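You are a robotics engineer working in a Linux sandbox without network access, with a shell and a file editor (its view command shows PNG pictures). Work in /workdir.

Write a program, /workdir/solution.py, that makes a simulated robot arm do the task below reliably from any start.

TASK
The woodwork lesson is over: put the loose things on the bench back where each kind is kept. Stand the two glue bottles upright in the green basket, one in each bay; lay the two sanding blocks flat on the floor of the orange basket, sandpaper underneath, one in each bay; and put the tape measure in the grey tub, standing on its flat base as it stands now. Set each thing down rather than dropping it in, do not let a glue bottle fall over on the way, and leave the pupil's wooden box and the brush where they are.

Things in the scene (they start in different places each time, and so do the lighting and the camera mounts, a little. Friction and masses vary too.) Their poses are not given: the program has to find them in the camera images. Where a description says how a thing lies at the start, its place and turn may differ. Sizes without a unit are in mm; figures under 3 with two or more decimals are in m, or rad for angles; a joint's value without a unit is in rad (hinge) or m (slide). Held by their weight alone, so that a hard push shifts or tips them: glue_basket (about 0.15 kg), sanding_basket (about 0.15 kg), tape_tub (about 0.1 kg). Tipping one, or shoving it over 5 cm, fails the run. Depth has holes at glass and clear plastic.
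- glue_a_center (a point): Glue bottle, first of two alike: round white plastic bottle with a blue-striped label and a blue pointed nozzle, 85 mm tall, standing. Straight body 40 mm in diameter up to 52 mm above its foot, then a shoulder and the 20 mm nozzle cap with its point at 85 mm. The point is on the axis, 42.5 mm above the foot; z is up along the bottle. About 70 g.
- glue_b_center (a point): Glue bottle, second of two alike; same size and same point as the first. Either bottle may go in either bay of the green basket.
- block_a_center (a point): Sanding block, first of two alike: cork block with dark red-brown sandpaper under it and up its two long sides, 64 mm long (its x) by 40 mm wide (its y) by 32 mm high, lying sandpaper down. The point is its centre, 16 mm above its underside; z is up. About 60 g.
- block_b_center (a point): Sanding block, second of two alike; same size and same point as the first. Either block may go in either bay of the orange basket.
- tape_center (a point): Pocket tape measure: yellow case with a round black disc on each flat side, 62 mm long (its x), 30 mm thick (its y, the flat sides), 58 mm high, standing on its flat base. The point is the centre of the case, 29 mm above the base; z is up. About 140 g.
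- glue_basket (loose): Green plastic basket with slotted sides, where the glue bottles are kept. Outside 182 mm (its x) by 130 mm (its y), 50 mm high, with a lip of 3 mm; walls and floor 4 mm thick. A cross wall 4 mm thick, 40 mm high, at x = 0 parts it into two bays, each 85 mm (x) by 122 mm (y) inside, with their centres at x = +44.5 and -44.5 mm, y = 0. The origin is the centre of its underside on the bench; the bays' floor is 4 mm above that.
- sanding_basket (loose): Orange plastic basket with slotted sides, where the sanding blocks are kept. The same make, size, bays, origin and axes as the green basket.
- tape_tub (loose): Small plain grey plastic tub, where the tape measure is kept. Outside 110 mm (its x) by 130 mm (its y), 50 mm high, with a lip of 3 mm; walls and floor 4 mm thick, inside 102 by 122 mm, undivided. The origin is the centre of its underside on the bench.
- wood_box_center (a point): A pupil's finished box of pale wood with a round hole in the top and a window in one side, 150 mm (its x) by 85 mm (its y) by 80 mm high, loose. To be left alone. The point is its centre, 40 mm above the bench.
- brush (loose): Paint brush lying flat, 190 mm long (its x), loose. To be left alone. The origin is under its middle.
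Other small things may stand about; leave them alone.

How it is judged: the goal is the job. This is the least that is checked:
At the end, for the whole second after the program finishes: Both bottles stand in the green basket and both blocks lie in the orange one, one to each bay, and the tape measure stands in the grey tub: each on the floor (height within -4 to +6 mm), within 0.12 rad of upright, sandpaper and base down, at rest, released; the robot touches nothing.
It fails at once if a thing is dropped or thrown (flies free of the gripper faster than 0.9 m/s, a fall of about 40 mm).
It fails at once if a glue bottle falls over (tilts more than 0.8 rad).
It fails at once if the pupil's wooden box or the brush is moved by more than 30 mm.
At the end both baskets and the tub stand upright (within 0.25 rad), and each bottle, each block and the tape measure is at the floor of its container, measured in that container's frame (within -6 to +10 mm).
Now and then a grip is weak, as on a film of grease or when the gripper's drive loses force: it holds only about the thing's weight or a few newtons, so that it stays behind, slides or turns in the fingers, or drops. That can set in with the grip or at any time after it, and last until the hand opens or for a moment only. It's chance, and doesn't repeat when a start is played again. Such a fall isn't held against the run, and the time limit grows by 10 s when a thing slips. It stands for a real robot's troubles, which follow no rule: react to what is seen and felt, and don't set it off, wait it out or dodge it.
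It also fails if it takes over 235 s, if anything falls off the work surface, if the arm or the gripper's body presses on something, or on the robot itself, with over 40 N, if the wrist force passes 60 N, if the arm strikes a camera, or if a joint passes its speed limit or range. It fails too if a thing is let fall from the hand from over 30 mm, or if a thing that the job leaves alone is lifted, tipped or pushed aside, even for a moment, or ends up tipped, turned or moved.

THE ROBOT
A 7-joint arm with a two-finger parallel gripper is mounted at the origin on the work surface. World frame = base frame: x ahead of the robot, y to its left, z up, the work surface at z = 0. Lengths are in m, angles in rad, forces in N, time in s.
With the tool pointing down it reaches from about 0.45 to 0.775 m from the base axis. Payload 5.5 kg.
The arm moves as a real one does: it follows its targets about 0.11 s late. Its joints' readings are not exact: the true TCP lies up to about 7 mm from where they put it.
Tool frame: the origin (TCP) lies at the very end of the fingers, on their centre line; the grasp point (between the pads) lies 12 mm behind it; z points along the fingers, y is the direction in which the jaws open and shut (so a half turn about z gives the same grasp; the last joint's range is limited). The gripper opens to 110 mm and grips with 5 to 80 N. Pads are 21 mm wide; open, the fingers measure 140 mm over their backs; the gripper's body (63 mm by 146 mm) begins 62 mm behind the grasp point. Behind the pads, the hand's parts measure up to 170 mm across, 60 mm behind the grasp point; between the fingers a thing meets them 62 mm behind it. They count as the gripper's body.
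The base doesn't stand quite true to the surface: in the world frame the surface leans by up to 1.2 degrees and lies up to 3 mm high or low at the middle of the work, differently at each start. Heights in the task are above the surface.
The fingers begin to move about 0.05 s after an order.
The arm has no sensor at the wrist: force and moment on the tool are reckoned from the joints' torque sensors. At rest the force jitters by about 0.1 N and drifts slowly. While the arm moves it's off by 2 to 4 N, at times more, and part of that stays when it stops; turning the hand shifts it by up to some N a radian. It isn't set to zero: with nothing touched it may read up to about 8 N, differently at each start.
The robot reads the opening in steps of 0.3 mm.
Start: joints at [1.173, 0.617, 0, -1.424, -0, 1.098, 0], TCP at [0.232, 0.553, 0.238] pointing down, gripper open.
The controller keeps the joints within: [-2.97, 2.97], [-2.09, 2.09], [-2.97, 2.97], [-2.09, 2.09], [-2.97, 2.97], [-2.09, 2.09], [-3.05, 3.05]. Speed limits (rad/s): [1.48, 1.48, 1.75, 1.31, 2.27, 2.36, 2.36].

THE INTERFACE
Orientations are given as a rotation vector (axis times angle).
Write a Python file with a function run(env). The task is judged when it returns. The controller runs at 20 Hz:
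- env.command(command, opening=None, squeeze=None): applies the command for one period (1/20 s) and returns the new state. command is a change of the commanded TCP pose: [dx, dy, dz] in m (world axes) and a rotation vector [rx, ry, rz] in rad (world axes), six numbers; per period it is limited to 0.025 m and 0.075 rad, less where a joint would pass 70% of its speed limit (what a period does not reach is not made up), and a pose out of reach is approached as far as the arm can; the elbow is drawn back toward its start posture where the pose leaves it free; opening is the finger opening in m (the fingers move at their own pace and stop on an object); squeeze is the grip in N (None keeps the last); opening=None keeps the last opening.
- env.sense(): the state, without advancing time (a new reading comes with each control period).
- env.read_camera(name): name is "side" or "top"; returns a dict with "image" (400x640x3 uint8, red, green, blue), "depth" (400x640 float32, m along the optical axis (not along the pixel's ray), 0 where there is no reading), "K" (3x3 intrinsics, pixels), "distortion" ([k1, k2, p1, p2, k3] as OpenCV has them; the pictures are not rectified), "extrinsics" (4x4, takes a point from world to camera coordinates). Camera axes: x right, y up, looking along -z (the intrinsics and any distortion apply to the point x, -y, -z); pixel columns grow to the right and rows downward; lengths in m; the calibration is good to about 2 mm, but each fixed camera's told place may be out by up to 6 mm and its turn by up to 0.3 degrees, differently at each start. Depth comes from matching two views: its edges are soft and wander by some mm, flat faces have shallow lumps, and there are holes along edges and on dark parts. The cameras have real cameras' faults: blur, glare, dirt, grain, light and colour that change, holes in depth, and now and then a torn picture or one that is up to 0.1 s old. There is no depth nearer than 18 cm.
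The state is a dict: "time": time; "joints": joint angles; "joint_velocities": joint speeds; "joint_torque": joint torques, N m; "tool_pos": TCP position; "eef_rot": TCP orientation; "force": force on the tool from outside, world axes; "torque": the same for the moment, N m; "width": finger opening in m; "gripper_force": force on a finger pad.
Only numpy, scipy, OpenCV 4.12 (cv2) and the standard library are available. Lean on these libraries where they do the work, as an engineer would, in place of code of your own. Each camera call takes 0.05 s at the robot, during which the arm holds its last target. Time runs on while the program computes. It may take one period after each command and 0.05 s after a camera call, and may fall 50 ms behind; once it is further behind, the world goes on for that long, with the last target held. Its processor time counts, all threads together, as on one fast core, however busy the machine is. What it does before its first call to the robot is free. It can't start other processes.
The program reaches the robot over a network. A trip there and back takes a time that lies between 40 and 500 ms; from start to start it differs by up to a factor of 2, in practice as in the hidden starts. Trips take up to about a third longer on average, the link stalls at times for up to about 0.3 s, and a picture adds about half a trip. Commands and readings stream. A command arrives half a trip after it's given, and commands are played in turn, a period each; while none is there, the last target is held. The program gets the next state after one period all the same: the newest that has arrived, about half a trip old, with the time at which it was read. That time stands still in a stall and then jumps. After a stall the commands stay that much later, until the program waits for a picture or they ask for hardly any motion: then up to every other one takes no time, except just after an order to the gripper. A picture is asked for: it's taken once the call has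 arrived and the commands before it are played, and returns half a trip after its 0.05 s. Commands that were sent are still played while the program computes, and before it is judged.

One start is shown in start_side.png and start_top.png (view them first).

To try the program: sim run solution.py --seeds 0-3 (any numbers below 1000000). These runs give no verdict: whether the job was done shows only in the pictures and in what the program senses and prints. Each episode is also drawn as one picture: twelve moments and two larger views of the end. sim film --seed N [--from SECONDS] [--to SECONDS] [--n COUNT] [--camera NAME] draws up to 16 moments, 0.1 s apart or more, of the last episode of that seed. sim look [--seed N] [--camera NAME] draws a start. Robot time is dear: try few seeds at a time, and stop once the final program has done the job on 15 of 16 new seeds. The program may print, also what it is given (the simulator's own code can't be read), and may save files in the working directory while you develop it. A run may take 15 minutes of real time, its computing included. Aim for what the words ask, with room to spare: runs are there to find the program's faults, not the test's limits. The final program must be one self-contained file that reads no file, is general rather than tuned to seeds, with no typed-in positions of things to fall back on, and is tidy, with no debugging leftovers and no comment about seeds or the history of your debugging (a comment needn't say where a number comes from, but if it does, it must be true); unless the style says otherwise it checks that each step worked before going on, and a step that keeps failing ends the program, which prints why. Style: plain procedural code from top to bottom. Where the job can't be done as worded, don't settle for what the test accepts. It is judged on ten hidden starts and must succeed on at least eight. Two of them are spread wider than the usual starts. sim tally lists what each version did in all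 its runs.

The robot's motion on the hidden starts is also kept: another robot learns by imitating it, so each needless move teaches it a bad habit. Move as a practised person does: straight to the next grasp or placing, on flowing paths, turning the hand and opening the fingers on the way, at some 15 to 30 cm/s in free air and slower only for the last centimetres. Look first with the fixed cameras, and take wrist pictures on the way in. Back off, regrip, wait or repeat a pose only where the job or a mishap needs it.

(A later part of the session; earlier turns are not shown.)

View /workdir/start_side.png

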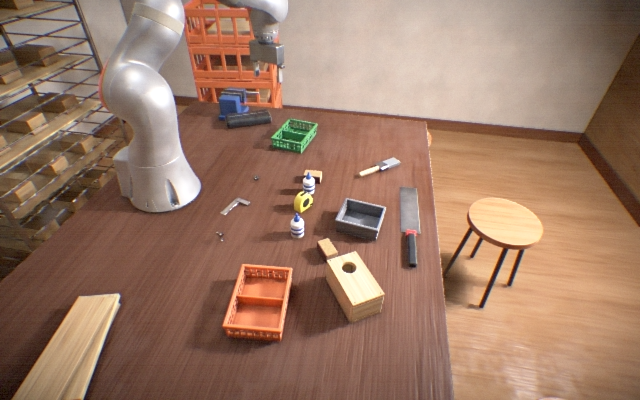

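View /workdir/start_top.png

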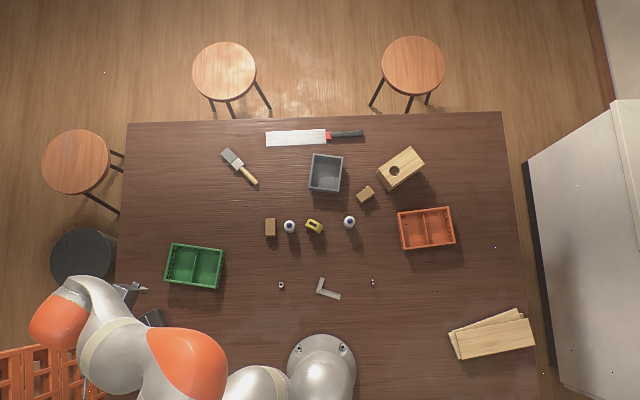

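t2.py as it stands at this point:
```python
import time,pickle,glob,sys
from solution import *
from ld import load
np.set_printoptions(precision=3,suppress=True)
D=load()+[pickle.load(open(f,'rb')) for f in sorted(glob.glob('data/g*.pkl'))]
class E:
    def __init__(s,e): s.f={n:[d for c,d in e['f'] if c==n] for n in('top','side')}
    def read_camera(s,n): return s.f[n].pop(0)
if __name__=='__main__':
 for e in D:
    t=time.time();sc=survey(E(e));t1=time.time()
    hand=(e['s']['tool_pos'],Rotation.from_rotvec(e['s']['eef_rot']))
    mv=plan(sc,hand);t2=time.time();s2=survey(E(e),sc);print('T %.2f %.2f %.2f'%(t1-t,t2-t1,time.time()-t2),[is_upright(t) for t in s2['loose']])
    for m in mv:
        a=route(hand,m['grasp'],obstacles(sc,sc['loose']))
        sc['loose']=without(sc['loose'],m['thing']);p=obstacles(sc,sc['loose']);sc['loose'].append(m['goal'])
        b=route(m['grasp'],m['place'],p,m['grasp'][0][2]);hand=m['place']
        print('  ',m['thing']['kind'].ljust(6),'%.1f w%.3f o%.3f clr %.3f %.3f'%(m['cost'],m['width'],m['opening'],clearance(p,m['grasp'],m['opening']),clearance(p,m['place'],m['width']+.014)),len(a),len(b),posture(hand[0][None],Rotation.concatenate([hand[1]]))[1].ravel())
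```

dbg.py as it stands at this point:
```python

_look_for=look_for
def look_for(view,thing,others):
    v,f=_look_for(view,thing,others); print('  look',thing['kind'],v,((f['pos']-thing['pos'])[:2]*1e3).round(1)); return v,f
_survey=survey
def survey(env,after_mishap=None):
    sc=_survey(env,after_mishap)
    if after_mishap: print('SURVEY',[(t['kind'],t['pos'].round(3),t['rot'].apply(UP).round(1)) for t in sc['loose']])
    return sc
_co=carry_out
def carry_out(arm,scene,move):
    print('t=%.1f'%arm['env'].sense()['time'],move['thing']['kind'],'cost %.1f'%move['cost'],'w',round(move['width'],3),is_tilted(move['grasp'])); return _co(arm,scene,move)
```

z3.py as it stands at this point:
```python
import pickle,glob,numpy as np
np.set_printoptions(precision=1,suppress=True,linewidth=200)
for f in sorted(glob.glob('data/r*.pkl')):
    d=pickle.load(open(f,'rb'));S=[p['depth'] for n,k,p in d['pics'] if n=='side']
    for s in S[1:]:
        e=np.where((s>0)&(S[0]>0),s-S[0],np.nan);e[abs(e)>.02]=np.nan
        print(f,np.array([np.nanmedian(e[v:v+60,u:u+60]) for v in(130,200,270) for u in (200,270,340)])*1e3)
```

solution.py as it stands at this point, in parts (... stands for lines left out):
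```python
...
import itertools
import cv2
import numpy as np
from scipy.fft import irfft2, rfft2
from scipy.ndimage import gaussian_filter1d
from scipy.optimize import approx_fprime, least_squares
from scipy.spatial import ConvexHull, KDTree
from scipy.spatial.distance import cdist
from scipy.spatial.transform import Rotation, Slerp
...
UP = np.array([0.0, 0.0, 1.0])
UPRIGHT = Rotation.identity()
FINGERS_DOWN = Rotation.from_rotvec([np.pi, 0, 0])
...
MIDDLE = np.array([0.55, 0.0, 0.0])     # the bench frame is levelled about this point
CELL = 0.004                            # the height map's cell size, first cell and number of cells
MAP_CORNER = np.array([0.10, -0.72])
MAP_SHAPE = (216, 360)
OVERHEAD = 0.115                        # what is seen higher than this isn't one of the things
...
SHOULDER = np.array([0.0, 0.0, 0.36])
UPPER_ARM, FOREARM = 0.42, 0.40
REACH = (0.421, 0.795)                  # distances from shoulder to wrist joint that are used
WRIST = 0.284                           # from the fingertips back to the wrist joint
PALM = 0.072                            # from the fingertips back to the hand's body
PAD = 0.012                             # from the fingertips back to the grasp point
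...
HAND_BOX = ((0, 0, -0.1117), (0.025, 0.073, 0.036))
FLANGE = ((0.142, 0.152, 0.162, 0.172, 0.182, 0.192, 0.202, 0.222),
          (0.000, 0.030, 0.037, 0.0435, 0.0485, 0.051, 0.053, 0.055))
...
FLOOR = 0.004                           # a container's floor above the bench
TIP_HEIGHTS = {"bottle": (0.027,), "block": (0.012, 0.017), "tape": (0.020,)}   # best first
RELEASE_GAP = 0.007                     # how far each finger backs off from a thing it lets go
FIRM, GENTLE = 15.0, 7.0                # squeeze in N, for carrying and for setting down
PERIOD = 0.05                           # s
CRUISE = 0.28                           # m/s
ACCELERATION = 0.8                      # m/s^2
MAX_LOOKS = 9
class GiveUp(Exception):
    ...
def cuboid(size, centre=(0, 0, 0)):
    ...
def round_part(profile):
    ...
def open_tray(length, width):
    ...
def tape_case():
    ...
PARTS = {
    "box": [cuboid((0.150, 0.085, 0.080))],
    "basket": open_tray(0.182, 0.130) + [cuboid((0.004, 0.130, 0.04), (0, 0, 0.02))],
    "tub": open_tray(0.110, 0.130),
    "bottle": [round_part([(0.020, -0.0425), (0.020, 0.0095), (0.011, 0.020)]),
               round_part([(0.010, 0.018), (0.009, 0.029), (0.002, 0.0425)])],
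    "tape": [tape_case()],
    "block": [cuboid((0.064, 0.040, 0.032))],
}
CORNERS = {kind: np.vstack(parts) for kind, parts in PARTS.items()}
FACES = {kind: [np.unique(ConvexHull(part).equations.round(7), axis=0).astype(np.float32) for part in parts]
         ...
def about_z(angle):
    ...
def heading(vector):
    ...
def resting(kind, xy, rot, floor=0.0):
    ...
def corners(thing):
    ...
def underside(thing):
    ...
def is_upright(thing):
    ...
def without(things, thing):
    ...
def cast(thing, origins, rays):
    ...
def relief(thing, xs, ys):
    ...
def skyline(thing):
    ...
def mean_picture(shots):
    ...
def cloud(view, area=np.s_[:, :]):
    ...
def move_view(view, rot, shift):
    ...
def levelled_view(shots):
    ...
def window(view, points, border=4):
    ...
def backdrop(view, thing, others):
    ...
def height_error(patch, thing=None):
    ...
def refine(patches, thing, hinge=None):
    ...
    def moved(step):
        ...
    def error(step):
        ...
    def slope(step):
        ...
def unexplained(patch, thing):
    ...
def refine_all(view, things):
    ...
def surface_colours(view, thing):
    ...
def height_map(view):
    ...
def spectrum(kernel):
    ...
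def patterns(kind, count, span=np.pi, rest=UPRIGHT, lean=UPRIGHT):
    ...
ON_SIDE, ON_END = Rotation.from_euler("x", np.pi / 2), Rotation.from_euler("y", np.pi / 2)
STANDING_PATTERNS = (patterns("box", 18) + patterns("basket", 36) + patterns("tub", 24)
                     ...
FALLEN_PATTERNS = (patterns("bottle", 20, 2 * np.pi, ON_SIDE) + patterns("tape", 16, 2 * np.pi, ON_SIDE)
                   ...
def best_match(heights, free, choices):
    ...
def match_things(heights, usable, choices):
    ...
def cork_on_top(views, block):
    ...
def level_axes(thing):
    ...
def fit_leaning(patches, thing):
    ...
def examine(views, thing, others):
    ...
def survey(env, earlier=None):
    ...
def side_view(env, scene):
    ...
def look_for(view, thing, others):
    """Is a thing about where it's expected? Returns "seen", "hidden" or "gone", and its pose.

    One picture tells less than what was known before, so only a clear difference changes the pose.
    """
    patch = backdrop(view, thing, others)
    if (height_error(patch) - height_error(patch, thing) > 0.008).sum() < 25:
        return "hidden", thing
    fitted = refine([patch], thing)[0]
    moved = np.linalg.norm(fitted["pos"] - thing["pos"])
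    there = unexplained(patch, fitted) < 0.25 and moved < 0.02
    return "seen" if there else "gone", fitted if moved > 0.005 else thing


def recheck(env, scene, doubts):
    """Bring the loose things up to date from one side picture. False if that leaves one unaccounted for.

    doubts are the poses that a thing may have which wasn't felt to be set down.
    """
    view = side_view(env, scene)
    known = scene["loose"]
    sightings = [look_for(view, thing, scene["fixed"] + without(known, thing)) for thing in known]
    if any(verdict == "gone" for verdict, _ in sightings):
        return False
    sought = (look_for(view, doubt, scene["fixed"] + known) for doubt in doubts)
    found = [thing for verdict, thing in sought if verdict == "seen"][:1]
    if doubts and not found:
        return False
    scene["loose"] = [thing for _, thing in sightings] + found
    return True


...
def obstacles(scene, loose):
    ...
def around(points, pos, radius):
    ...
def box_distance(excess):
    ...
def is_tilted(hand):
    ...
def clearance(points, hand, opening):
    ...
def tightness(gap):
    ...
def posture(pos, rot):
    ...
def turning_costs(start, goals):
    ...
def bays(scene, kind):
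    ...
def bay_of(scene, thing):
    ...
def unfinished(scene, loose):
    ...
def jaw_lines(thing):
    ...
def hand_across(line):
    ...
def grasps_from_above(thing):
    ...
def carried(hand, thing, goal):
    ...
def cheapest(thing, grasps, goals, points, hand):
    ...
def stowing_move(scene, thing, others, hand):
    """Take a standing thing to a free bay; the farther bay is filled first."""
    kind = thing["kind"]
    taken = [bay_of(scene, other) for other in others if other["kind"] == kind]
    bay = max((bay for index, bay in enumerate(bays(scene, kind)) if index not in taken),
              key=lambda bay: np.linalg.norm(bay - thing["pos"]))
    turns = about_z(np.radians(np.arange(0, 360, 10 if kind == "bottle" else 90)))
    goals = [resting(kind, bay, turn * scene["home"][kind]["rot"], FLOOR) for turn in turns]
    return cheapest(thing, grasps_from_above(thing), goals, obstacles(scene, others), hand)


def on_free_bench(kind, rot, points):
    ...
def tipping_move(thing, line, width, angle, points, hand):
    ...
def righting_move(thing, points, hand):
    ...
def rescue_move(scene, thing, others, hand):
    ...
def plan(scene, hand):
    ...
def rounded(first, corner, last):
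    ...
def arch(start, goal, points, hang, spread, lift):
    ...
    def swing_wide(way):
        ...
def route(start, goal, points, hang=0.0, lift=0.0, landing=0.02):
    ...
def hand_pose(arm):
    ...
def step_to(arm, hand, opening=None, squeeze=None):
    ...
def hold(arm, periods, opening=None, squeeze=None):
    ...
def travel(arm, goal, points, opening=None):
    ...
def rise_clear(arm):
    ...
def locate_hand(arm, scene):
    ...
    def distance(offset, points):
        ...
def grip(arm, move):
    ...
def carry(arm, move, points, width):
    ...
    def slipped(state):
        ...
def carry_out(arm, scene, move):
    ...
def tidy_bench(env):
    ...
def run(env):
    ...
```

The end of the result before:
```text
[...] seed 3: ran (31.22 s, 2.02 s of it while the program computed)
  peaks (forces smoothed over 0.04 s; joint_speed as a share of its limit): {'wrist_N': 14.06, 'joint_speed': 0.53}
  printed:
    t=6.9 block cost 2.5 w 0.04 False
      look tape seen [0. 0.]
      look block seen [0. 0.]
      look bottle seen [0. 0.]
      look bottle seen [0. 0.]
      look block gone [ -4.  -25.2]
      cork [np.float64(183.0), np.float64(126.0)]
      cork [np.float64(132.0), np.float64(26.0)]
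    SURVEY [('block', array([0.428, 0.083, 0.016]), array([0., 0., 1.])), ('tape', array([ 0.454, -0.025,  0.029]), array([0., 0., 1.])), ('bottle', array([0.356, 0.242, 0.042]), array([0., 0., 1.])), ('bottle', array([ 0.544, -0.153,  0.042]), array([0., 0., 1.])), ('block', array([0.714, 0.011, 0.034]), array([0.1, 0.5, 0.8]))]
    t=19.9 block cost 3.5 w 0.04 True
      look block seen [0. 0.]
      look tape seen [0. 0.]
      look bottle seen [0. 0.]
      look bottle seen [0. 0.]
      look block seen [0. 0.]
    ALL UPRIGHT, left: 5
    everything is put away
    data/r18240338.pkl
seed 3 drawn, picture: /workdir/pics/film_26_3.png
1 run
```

```bash
cd /workdir; python3 - <<'E'
s=open('solution.py').read()
a='''    turns = about_z(np.radians(np.arange(0, 360, 10 if kind == "bottle" else 90)))
'''
assert a in s
s=s.replace(a,'''    if any(np.linalg.norm((other["pos"] - bay)[:2]) < 0.045 for other in others):
        return {"cost": np.inf}
'''+a)
open('solution.py','w').write(s)
s=open('dbg.py').read().replace("print('  look'","(v!='seen' or f is not thing) and print('  look'")
s=s.replace("print('t=%.1f'%arm['env'].sense()['time'],move['thing']['kind'],'cost %.1f'%move['cost'],'w',round(move['width'],3),is_tilted(move['grasp']))","print('[%.1f %s c%.1f w%.0f/%.0f%s]'%(arm['env'].sense()['time'],move['thing']['kind'],move['cost'],move['width']*1e3,move['opening']*1e3,' tilt'*int(is_tilted(move['grasp']))),end=' ')")
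open('dbg.py','w').write(s)
E
cat solution.py dbg.py wrap.py > dev.py; sim run dev.py --seeds 11-18
```

```text
seed 11: ran (37.55 s, 0.8 s of it while the program computed)
  peaks (forces smoothed over 0.04 s; joint_speed as a share of its limit): {'wrist_N': 15.66, 'joint_speed': 0.53}
  printed:
    [6.6 bottle c2.0 w40/64] [11.1 tape c1.9 w30/54] [17.9 bottle c1.2 w40/64] [23.7 block c1.8 w40/64] [29.0 block c2.1 w40/64]   look bottle seen [-0.6 -9.6]
    everything is put away
    data/r27966353.pkl
seed 12: ran (36.88 s, 0.82 s of it while the program computed)
  peaks (forces smoothed over 0.04 s; joint_speed as a share of its limit): {'wrist_N': 17.59, 'joint_speed': 0.53}
  printed:
    [6.0 bottle c2.0 w40/64] [10.2 bottle c0.8 w40/64] [15.5 block c1.7 w40/64] [21.4 tape c1.5 w30/54] [27.7 block c2.1 w40/64] everything is put away
    data/r30232492.pkl
seed 13: ran (39.07 s, 0.81 s of it while the program computed)
  peaks (forces smoothed over 0.04 s; joint_speed as a share of its limit): {'wrist_N': 18.01, 'joint_speed': 0.53}
  printed:
    [6.3 bottle c2.3 w40/64] [10.7 bottle c1.3 w40/64] [17.0 block c1.7 w40/64] [23.1 tape c2.2 w30/54] [29.7 block c2.9 w40/64]   look tape hidden [0. 0.]
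    everything is put away
    data/r21591398.pkl
seed 14: ran (37.12 s, 0.83 s of it while the program computed)
  peaks (forces smoothed over 0.04 s; joint_speed as a share of its limit): {'wrist_N': 17.96, 'joint_speed': 0.53}
  printed:
    [6.7 tape c2.0 w30/54] [10.9 block c1.5 w40/64] [16.4 bottle c1.0 w40/64] [22.5 bottle c1.1 w40/64] [28.0 block c1.7 w40/64]   look tape hidden [0. 0.]
      look block seen [-4.9 -1. ]
    everything is put away
    data/r24069560.pkl
seed 15: ran (38.95 s, 0.73 s of it while the program computed)
  peaks (forces smoothed over 0.04 s; joint_speed as a share of its limit): {'wrist_N': 17.42, 'joint_speed': 0.53}
  printed:
    [6.0 tape c2.4 w30/54] [11.5 block c1.6 w40/64] [17.4 bottle c1.0 w40/64] [23.2 bottle c2.1 w40/64] [30.0 block c2.0 w40/64]   look bottle hidden [0. 0.]
      look bottle hidden [0. 0.]
    everything is put away
    data/r00750889.pkl
seed 16: ran (38.64 s, 0.77 s of it while the program computed)
  peaks (forces smoothed over 0.04 s; joint_speed as a share of its limit): {'wrist_N': 16.09, 'joint_speed': 0.55}
  printed:
    [5.9 bottle c1.8 w40/64] [10.5 bottle c0.9 w40/64] [16.2 block c1.6 w40/64] [23.0 block c2.3 w40/64] [28.7 tape c2.5 w30/54]   look bottle seen [-0.2 -6. ]
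    everything is put away
    data/r25869098.pkl
seed 17: ran (41.33 s, 0.8 s of it while the program computed)
  peaks (forces smoothed over 0.04 s; joint_speed as a share of its limit): {'wrist_N': 17.32, 'joint_speed': 0.55}
  printed:
    [6.6 tape c2.0 w30/54] [11.9 bottle c1.3 w40/64] [18.7 bottle c2.0 w40/64] [26.4 block c1.9 w40/64] [32.2 block c3.7 w40/64]   look block seen [ -3.8 -10.6]
    everything is put away
    data/r39549127.pkl
seed 18: ran (40.46 s, 0.71 s of it while the program computed)
  peaks (forces smoothed over 0.04 s; joint_speed as a share of its limit): {'wrist_N': 15.06, 'joint_speed': 0.53}
  printed:
    [7.1 bottle c2.1 w40/64] [12.2 tape c2.0 w30/54] [19.2 bottle c1.1 w40/64] [25.8 block c2.0 w40/64] [31.6 block c1.7 w40/64]   look bottle seen [ 2.2 -4.7]
      look block seen [ -1.5 -16.6]
    everything is put away
    data/r19344206.pkl
seed 11 drawn, picture: /workdir/pics/film_34_11.png
seed 12 drawn, picture: /workdir/pics/film_34_12.png
seed 13 drawn, picture: /workdir/pics/film_34_13.png
seed 14 drawn, picture: /workdir/pics/film_34_14.png
seed 15 drawn, picture: /workdir/pics/film_34_15.png
seed 16 drawn, picture: /workdir/pics/film_34_16.png
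seed 17 drawn, picture: /workdir/pics/film_34_17.png
seed 18 drawn, picture: /workdir/pics/film_34_18.png
8 run
```

```bash
cd /workdir; cat > z4.py <<'E'
import pickle,sys
from solution import *
from t2 import E
rows=[]
for f in sys.argv[1:]:
    d=pickle.load(open('data/%s.pkl'%f,'rb'))
    sc=survey(E({'f':[(n,p) for n,k,p in d['pics']]}))
    v=dict(sc['side'],**mean_picture([d['pics'][-1][2]]));r=[]
    mv=plan(sc,(d['s']['tool_pos'],Rotation.from_rotvec(d['s']['eef_rot'])));goals=[m['goal'] for m in mv]
    for k in('block','bottle'):
        h=sc['home'][k];a=window(v,h['pos']+cuboid((.2,.24,.1),(0,0,.045)),0)
        r.append(cv2.resize(v['image'][a][...,::-1].astype('u1'),(400,400),interpolation=cv2.INTER_CUBIC))
        p=backdrop(v,h,sc['fixed']+goals);e=height_error(p).reshape(p['seen'].shape)
        r.append(cv2.cvtColor(cv2.resize(np.clip(128+e*128/.025,0,255).astype('u1'),(400,400),interpolation=0),cv2.COLOR_GRAY2BGR))
    rows.append(np.hstack(r))
    g=[(round(s['time'],1),round(s['gripper_force'],1),round(s['width']*1e3,1)) for c,o,s in d['log'] if 0.1<s['gripper_force']<14 and abs(s['gripper_force']-7)>.4]
    print(f,g[:30])
cv2.imwrite('pics/g.png',np.vstack(rows))
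E
python3 z4.py r27966353 r39549127 r19344206
```

View /workdir/pics/g.png

View /workdir/pics/film_34_18.png

```text
r27966353 [(8.1, 0.2, 42.6)]
r39549127 [(8.0, 0.2, 31.3)]
r19344206 [(15.7, 6.0, 30.0), (15.8, 5.7, 30.0), (15.8, 5.7, 30.0), (15.9, 5.7, 30.0), (15.9, 5.7, 30.0), (15.9, 5.7, 30.0), (16.0, 5.7, 30.0), (22.0, 4.8, 39.6), (22.0, 2.0, 39.6), (22.1, 1.8, 39.6), (22.1, 1.8, 39.6), (22.2, 1.8, 39.6), (22.2, 1.8, 39.6), (22.3, 1.8, 39.6), (22.3, 1.8, 39.6)]
```

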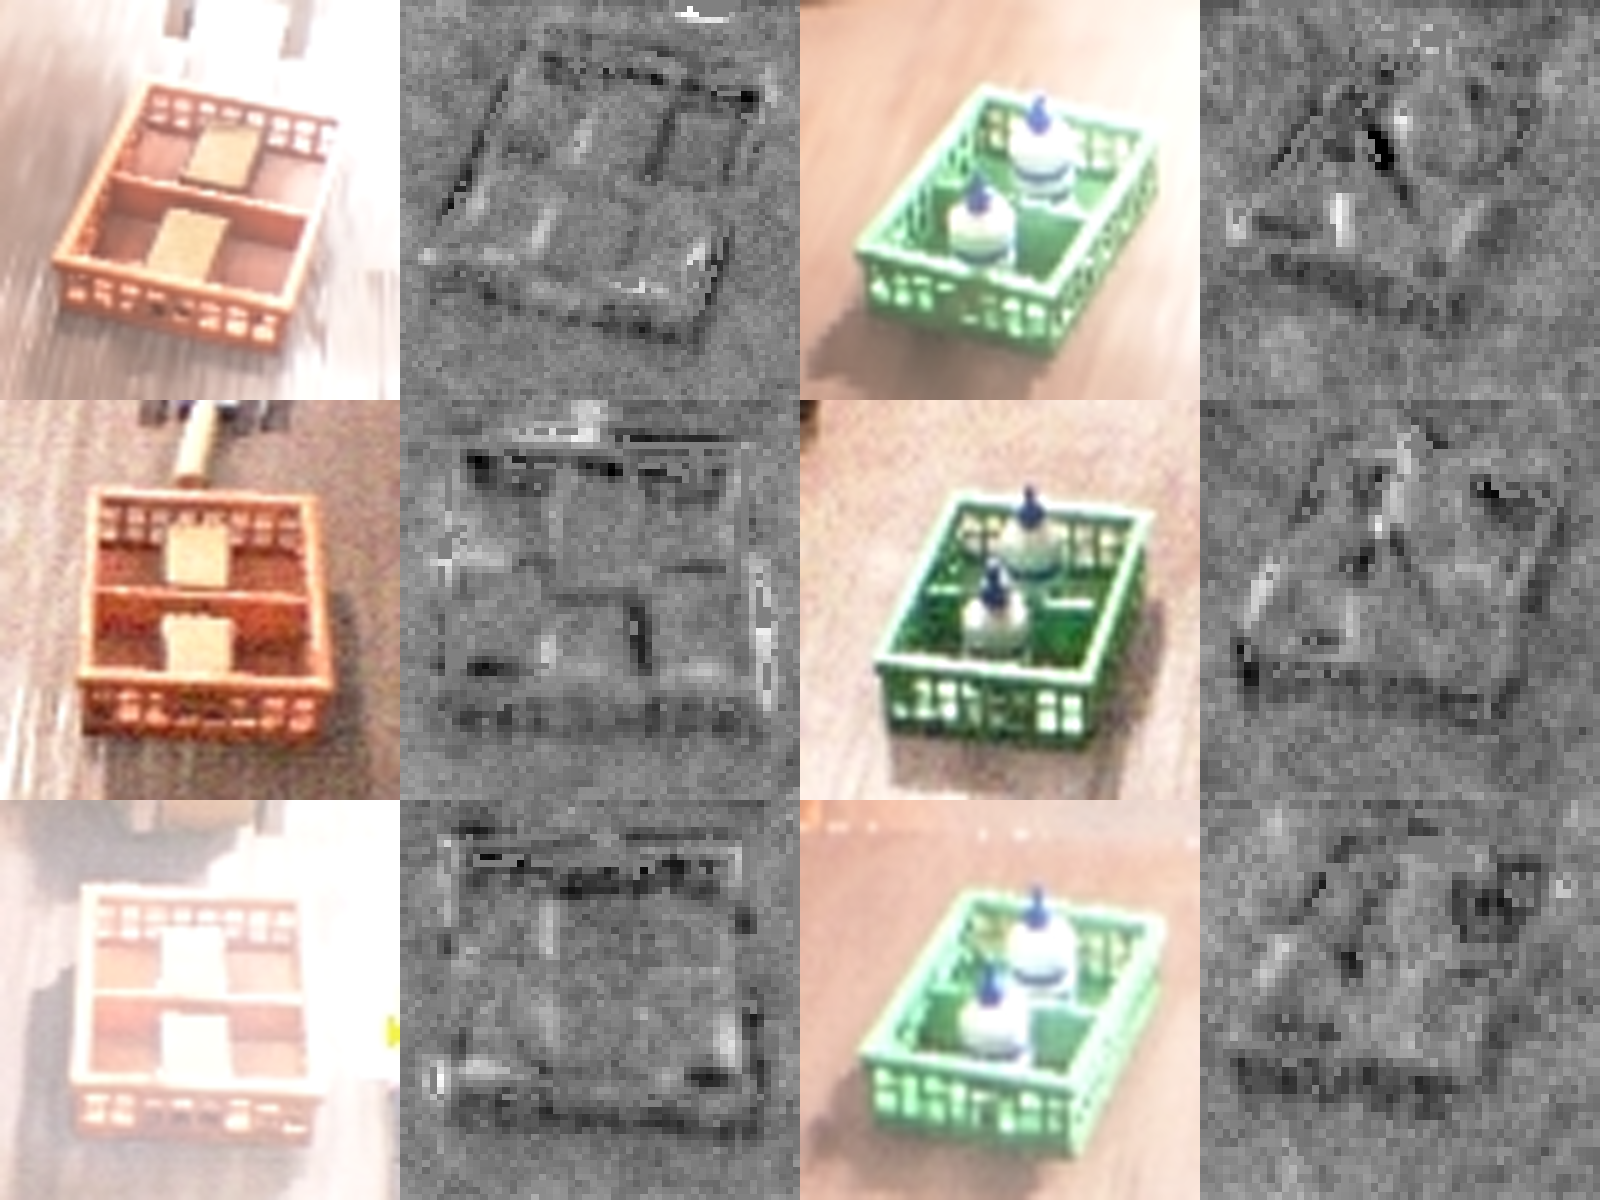

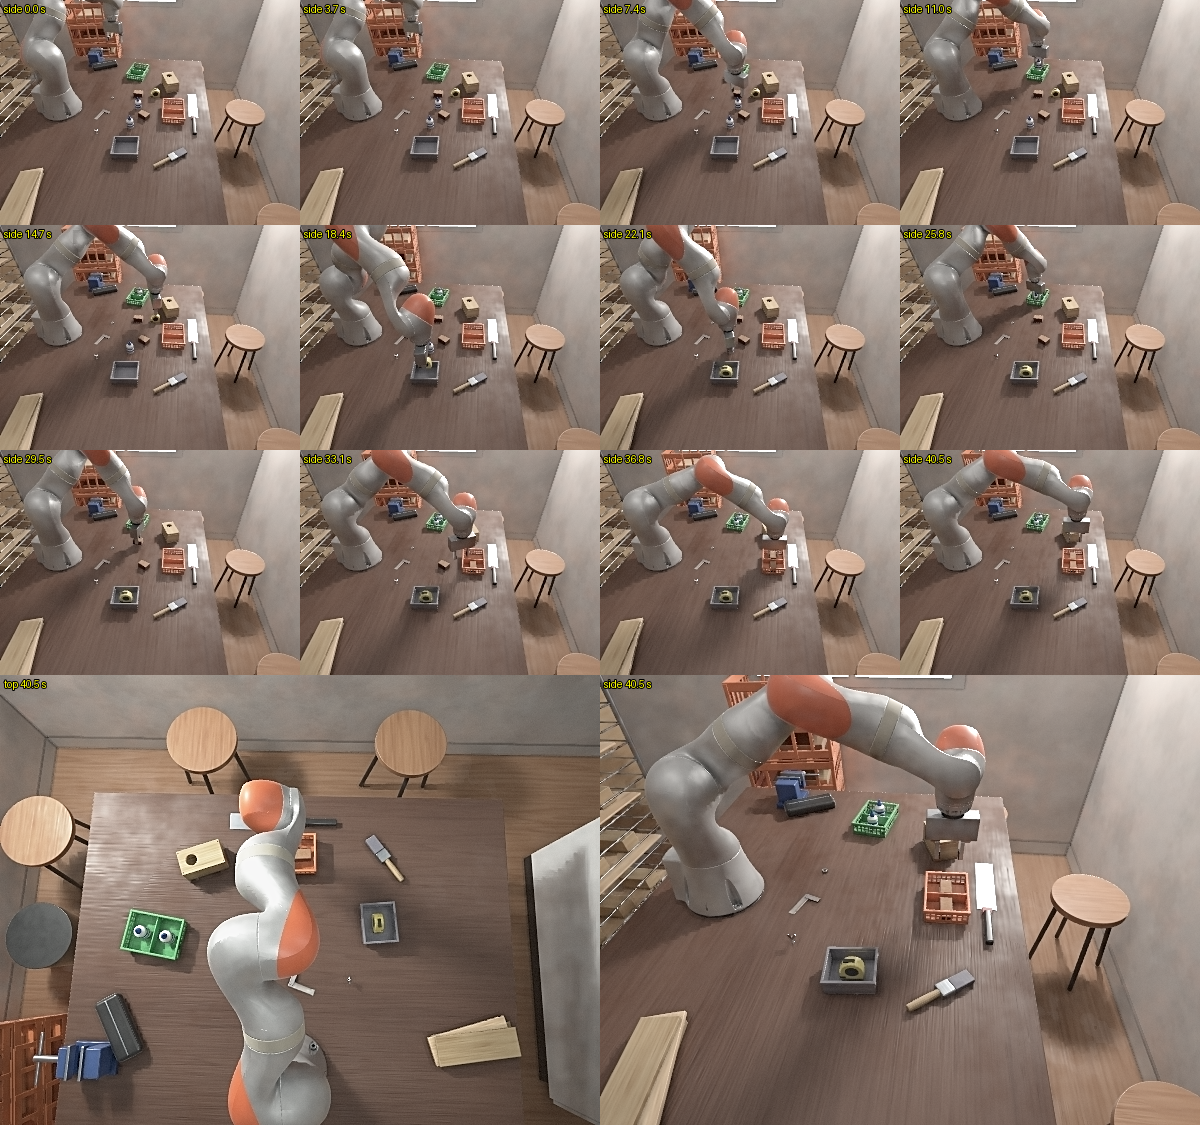

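```bash
cd /workdir; python3 - <<'E'
s=open('solution.py').read()
i=s.index('    moved = np.linalg.norm(fitted');j=s.index('def recheck')
s=s[:i]+'''    moved = np.linalg.norm(fitted["pos"] - thing["pos"])
    if 0.005 < moved < 0.02 and unexplained(patch, fitted) < 0.75 * unexplained(patch, thing):
        thing = fitted
    return "seen" if unexplained(patch, thing) < 0.28 else "gone", thing


'''+s[j:]
open('solution.py','w').write(s)
E
cat > z5.py <<'E'
import pickle,glob
from solution import *
from t2 import E,D
np.set_printoptions(precision=2,suppress=True,linewidth=200)
sets=[e['f'] for e in D]
for f in sorted(glob.glob('data/r*.pkl')):
    d=pickle.load(open(f,'rb'));sets.append([(n,p) for n,k,p in d['pics'][:5]])
    if len(d['pics'])!=7: continue
    sc=survey(E({'f':sets[-1]}));v=dict(sc['side'],**mean_picture([d['pics'][-1][2]]))
    g=[m['goal'] for m in plan(sc,(d['s']['tool_pos'],Rotation.from_rotvec(d['s']['eef_rot'])))];o=[]
    for t in g:
        ot=sc['fixed']+without(g,t);r=look_for(v,t,ot);o.append('%s %s %.2f'%(t['kind'],r[0],unexplained(backdrop(v,t,ot),r[1])))
    v0=sc['side'];print(f,o,'| start',np.array([unexplained(backdrop(v0,t,sc['fixed']+without(sc['loose'],t)),t) for t in sc['loose']]))
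w=[]
for s in sets:
    for c in('top','side'):
        F=[p['depth'] for n,p in s if n==c]
        for a,b in zip(F,F[1:]):
            m=(a>0)&(b>0)&(a<1.8);w.append(((abs(a-b)>.03)&m).sum()/m.sum()*100)
print(len(w),np.sort(w)[-12:],np.median(w))
ims=[cv2.imread('pics/film_34_%d.png'%k) for k in range(11,18)]
t=[np.hstack([i[790:1010,90:480],i[770:990,760:1060]]) for i in ims];t.append(t[0]*0)
cv2.imwrite('pics/g.png',cv2.resize(np.vstack([np.hstack(t[k:k+2]) for k in(0,2,4,6)]),None,fx=1.4,fy=1.4,interpolation=cv2.INTER_CUBIC))
E
python3 z5.py; sim tally | tail -4
```

View /workdir/pics/g.png

```text
data/r00258224.pkl ['bottle seen 0.12', 'bottle seen 0.11', 'block seen 0.16', 'tape seen 0.15', 'block seen 0.17'] | start [0.08 0.1  0.12 0.08 0.07]
data/r00750889.pkl ['tape seen 0.12', 'block seen 0.17', 'bottle hidden inf', 'bottle hidden 0.87', 'block seen 0.14'] | start [0.1  0.12 0.1  0.13 0.08]
data/r01981339.pkl ['bottle seen 0.13', 'tape seen 0.12', 'bottle seen 0.17', 'block seen 0.11', 'block seen 0.12'] | start [0.1  0.08 0.08 0.13 0.1 ]
data/r19344206.pkl ['bottle seen 0.18', 'tape seen 0.11', 'bottle seen 0.09', 'block seen 0.11', 'block seen 0.12'] | start [0.08 0.1  0.08 0.09 0.09]
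data/r21591398.pkl ['bottle seen 0.23', 'bottle seen 0.13', 'block seen 0.10', 'tape hidden inf', 'block seen 0.15'] | start [0.08 0.11 0.09 0.08 0.09]
data/r24069560.pkl ['tape hidden inf', 'block seen 0.09', 'bottle seen 0.11', 'bottle seen 0.14', 'block seen 0.18'] | start [0.09 0.12 0.13 0.11 0.11]
data/r24593109.pkl ['bottle seen 0.15', 'bottle seen 0.14', 'tape seen 0.13', 'block seen 0.11', 'block seen 0.14'] | start [0.09 0.1  0.09 0.08 0.12]
data/r25869098.pkl ['bottle seen 0.12', 'bottle seen 0.15', 'block seen 0.13', 'block seen 0.11', 'tape seen 0.12'] | start [0.09 0.08 0.11 0.09 0.08]
data/r27966353.pkl ['bottle seen 0.12', 'tape seen 0.13', 'bottle seen 0.14', 'block seen 0.10', 'block seen 0.15'] | start [0.09 0.1  0.1  0.08 0.09]
data/r30232492.pkl ['bottle seen 0.11', 'bottle seen 0.10', 'block seen 0.12', 'tape seen 0.14', 'block seen 0.16'] | start [0.09 0.09 0.09 0.11 0.09]
data/r39549127.pkl ['tape seen 0.15', 'bottle seen 0.17', 'bottle seen 0.15', 'block seen 0.12', 'block seen 0.08'] | start [0.1  0.09 0.1  0.07 0.09]
105 [0.17 0.18 0.18 0.18 0.18 0.18 0.18 0.18 0.18 0.19 0.19 0.21] 0.13551394632098995
version 9, dev.py: 1 runs, on seeds 3; peak wrist force 61 N, highest fall 0 mm, largest shift of a thing to be left alone 0 mm
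version 10, dev.py: 1 runs, on seeds 3; peak wrist force 14 N, highest fall 0 mm, largest shift of a thing to be left alone 0 mm
version 11, dev.py: 8 runs, on seeds 11-18; peak wrist force 18 N, highest fall 0 mm, largest shift of a thing to be left alone 0 mm
The program as it stands hasn't run.
```

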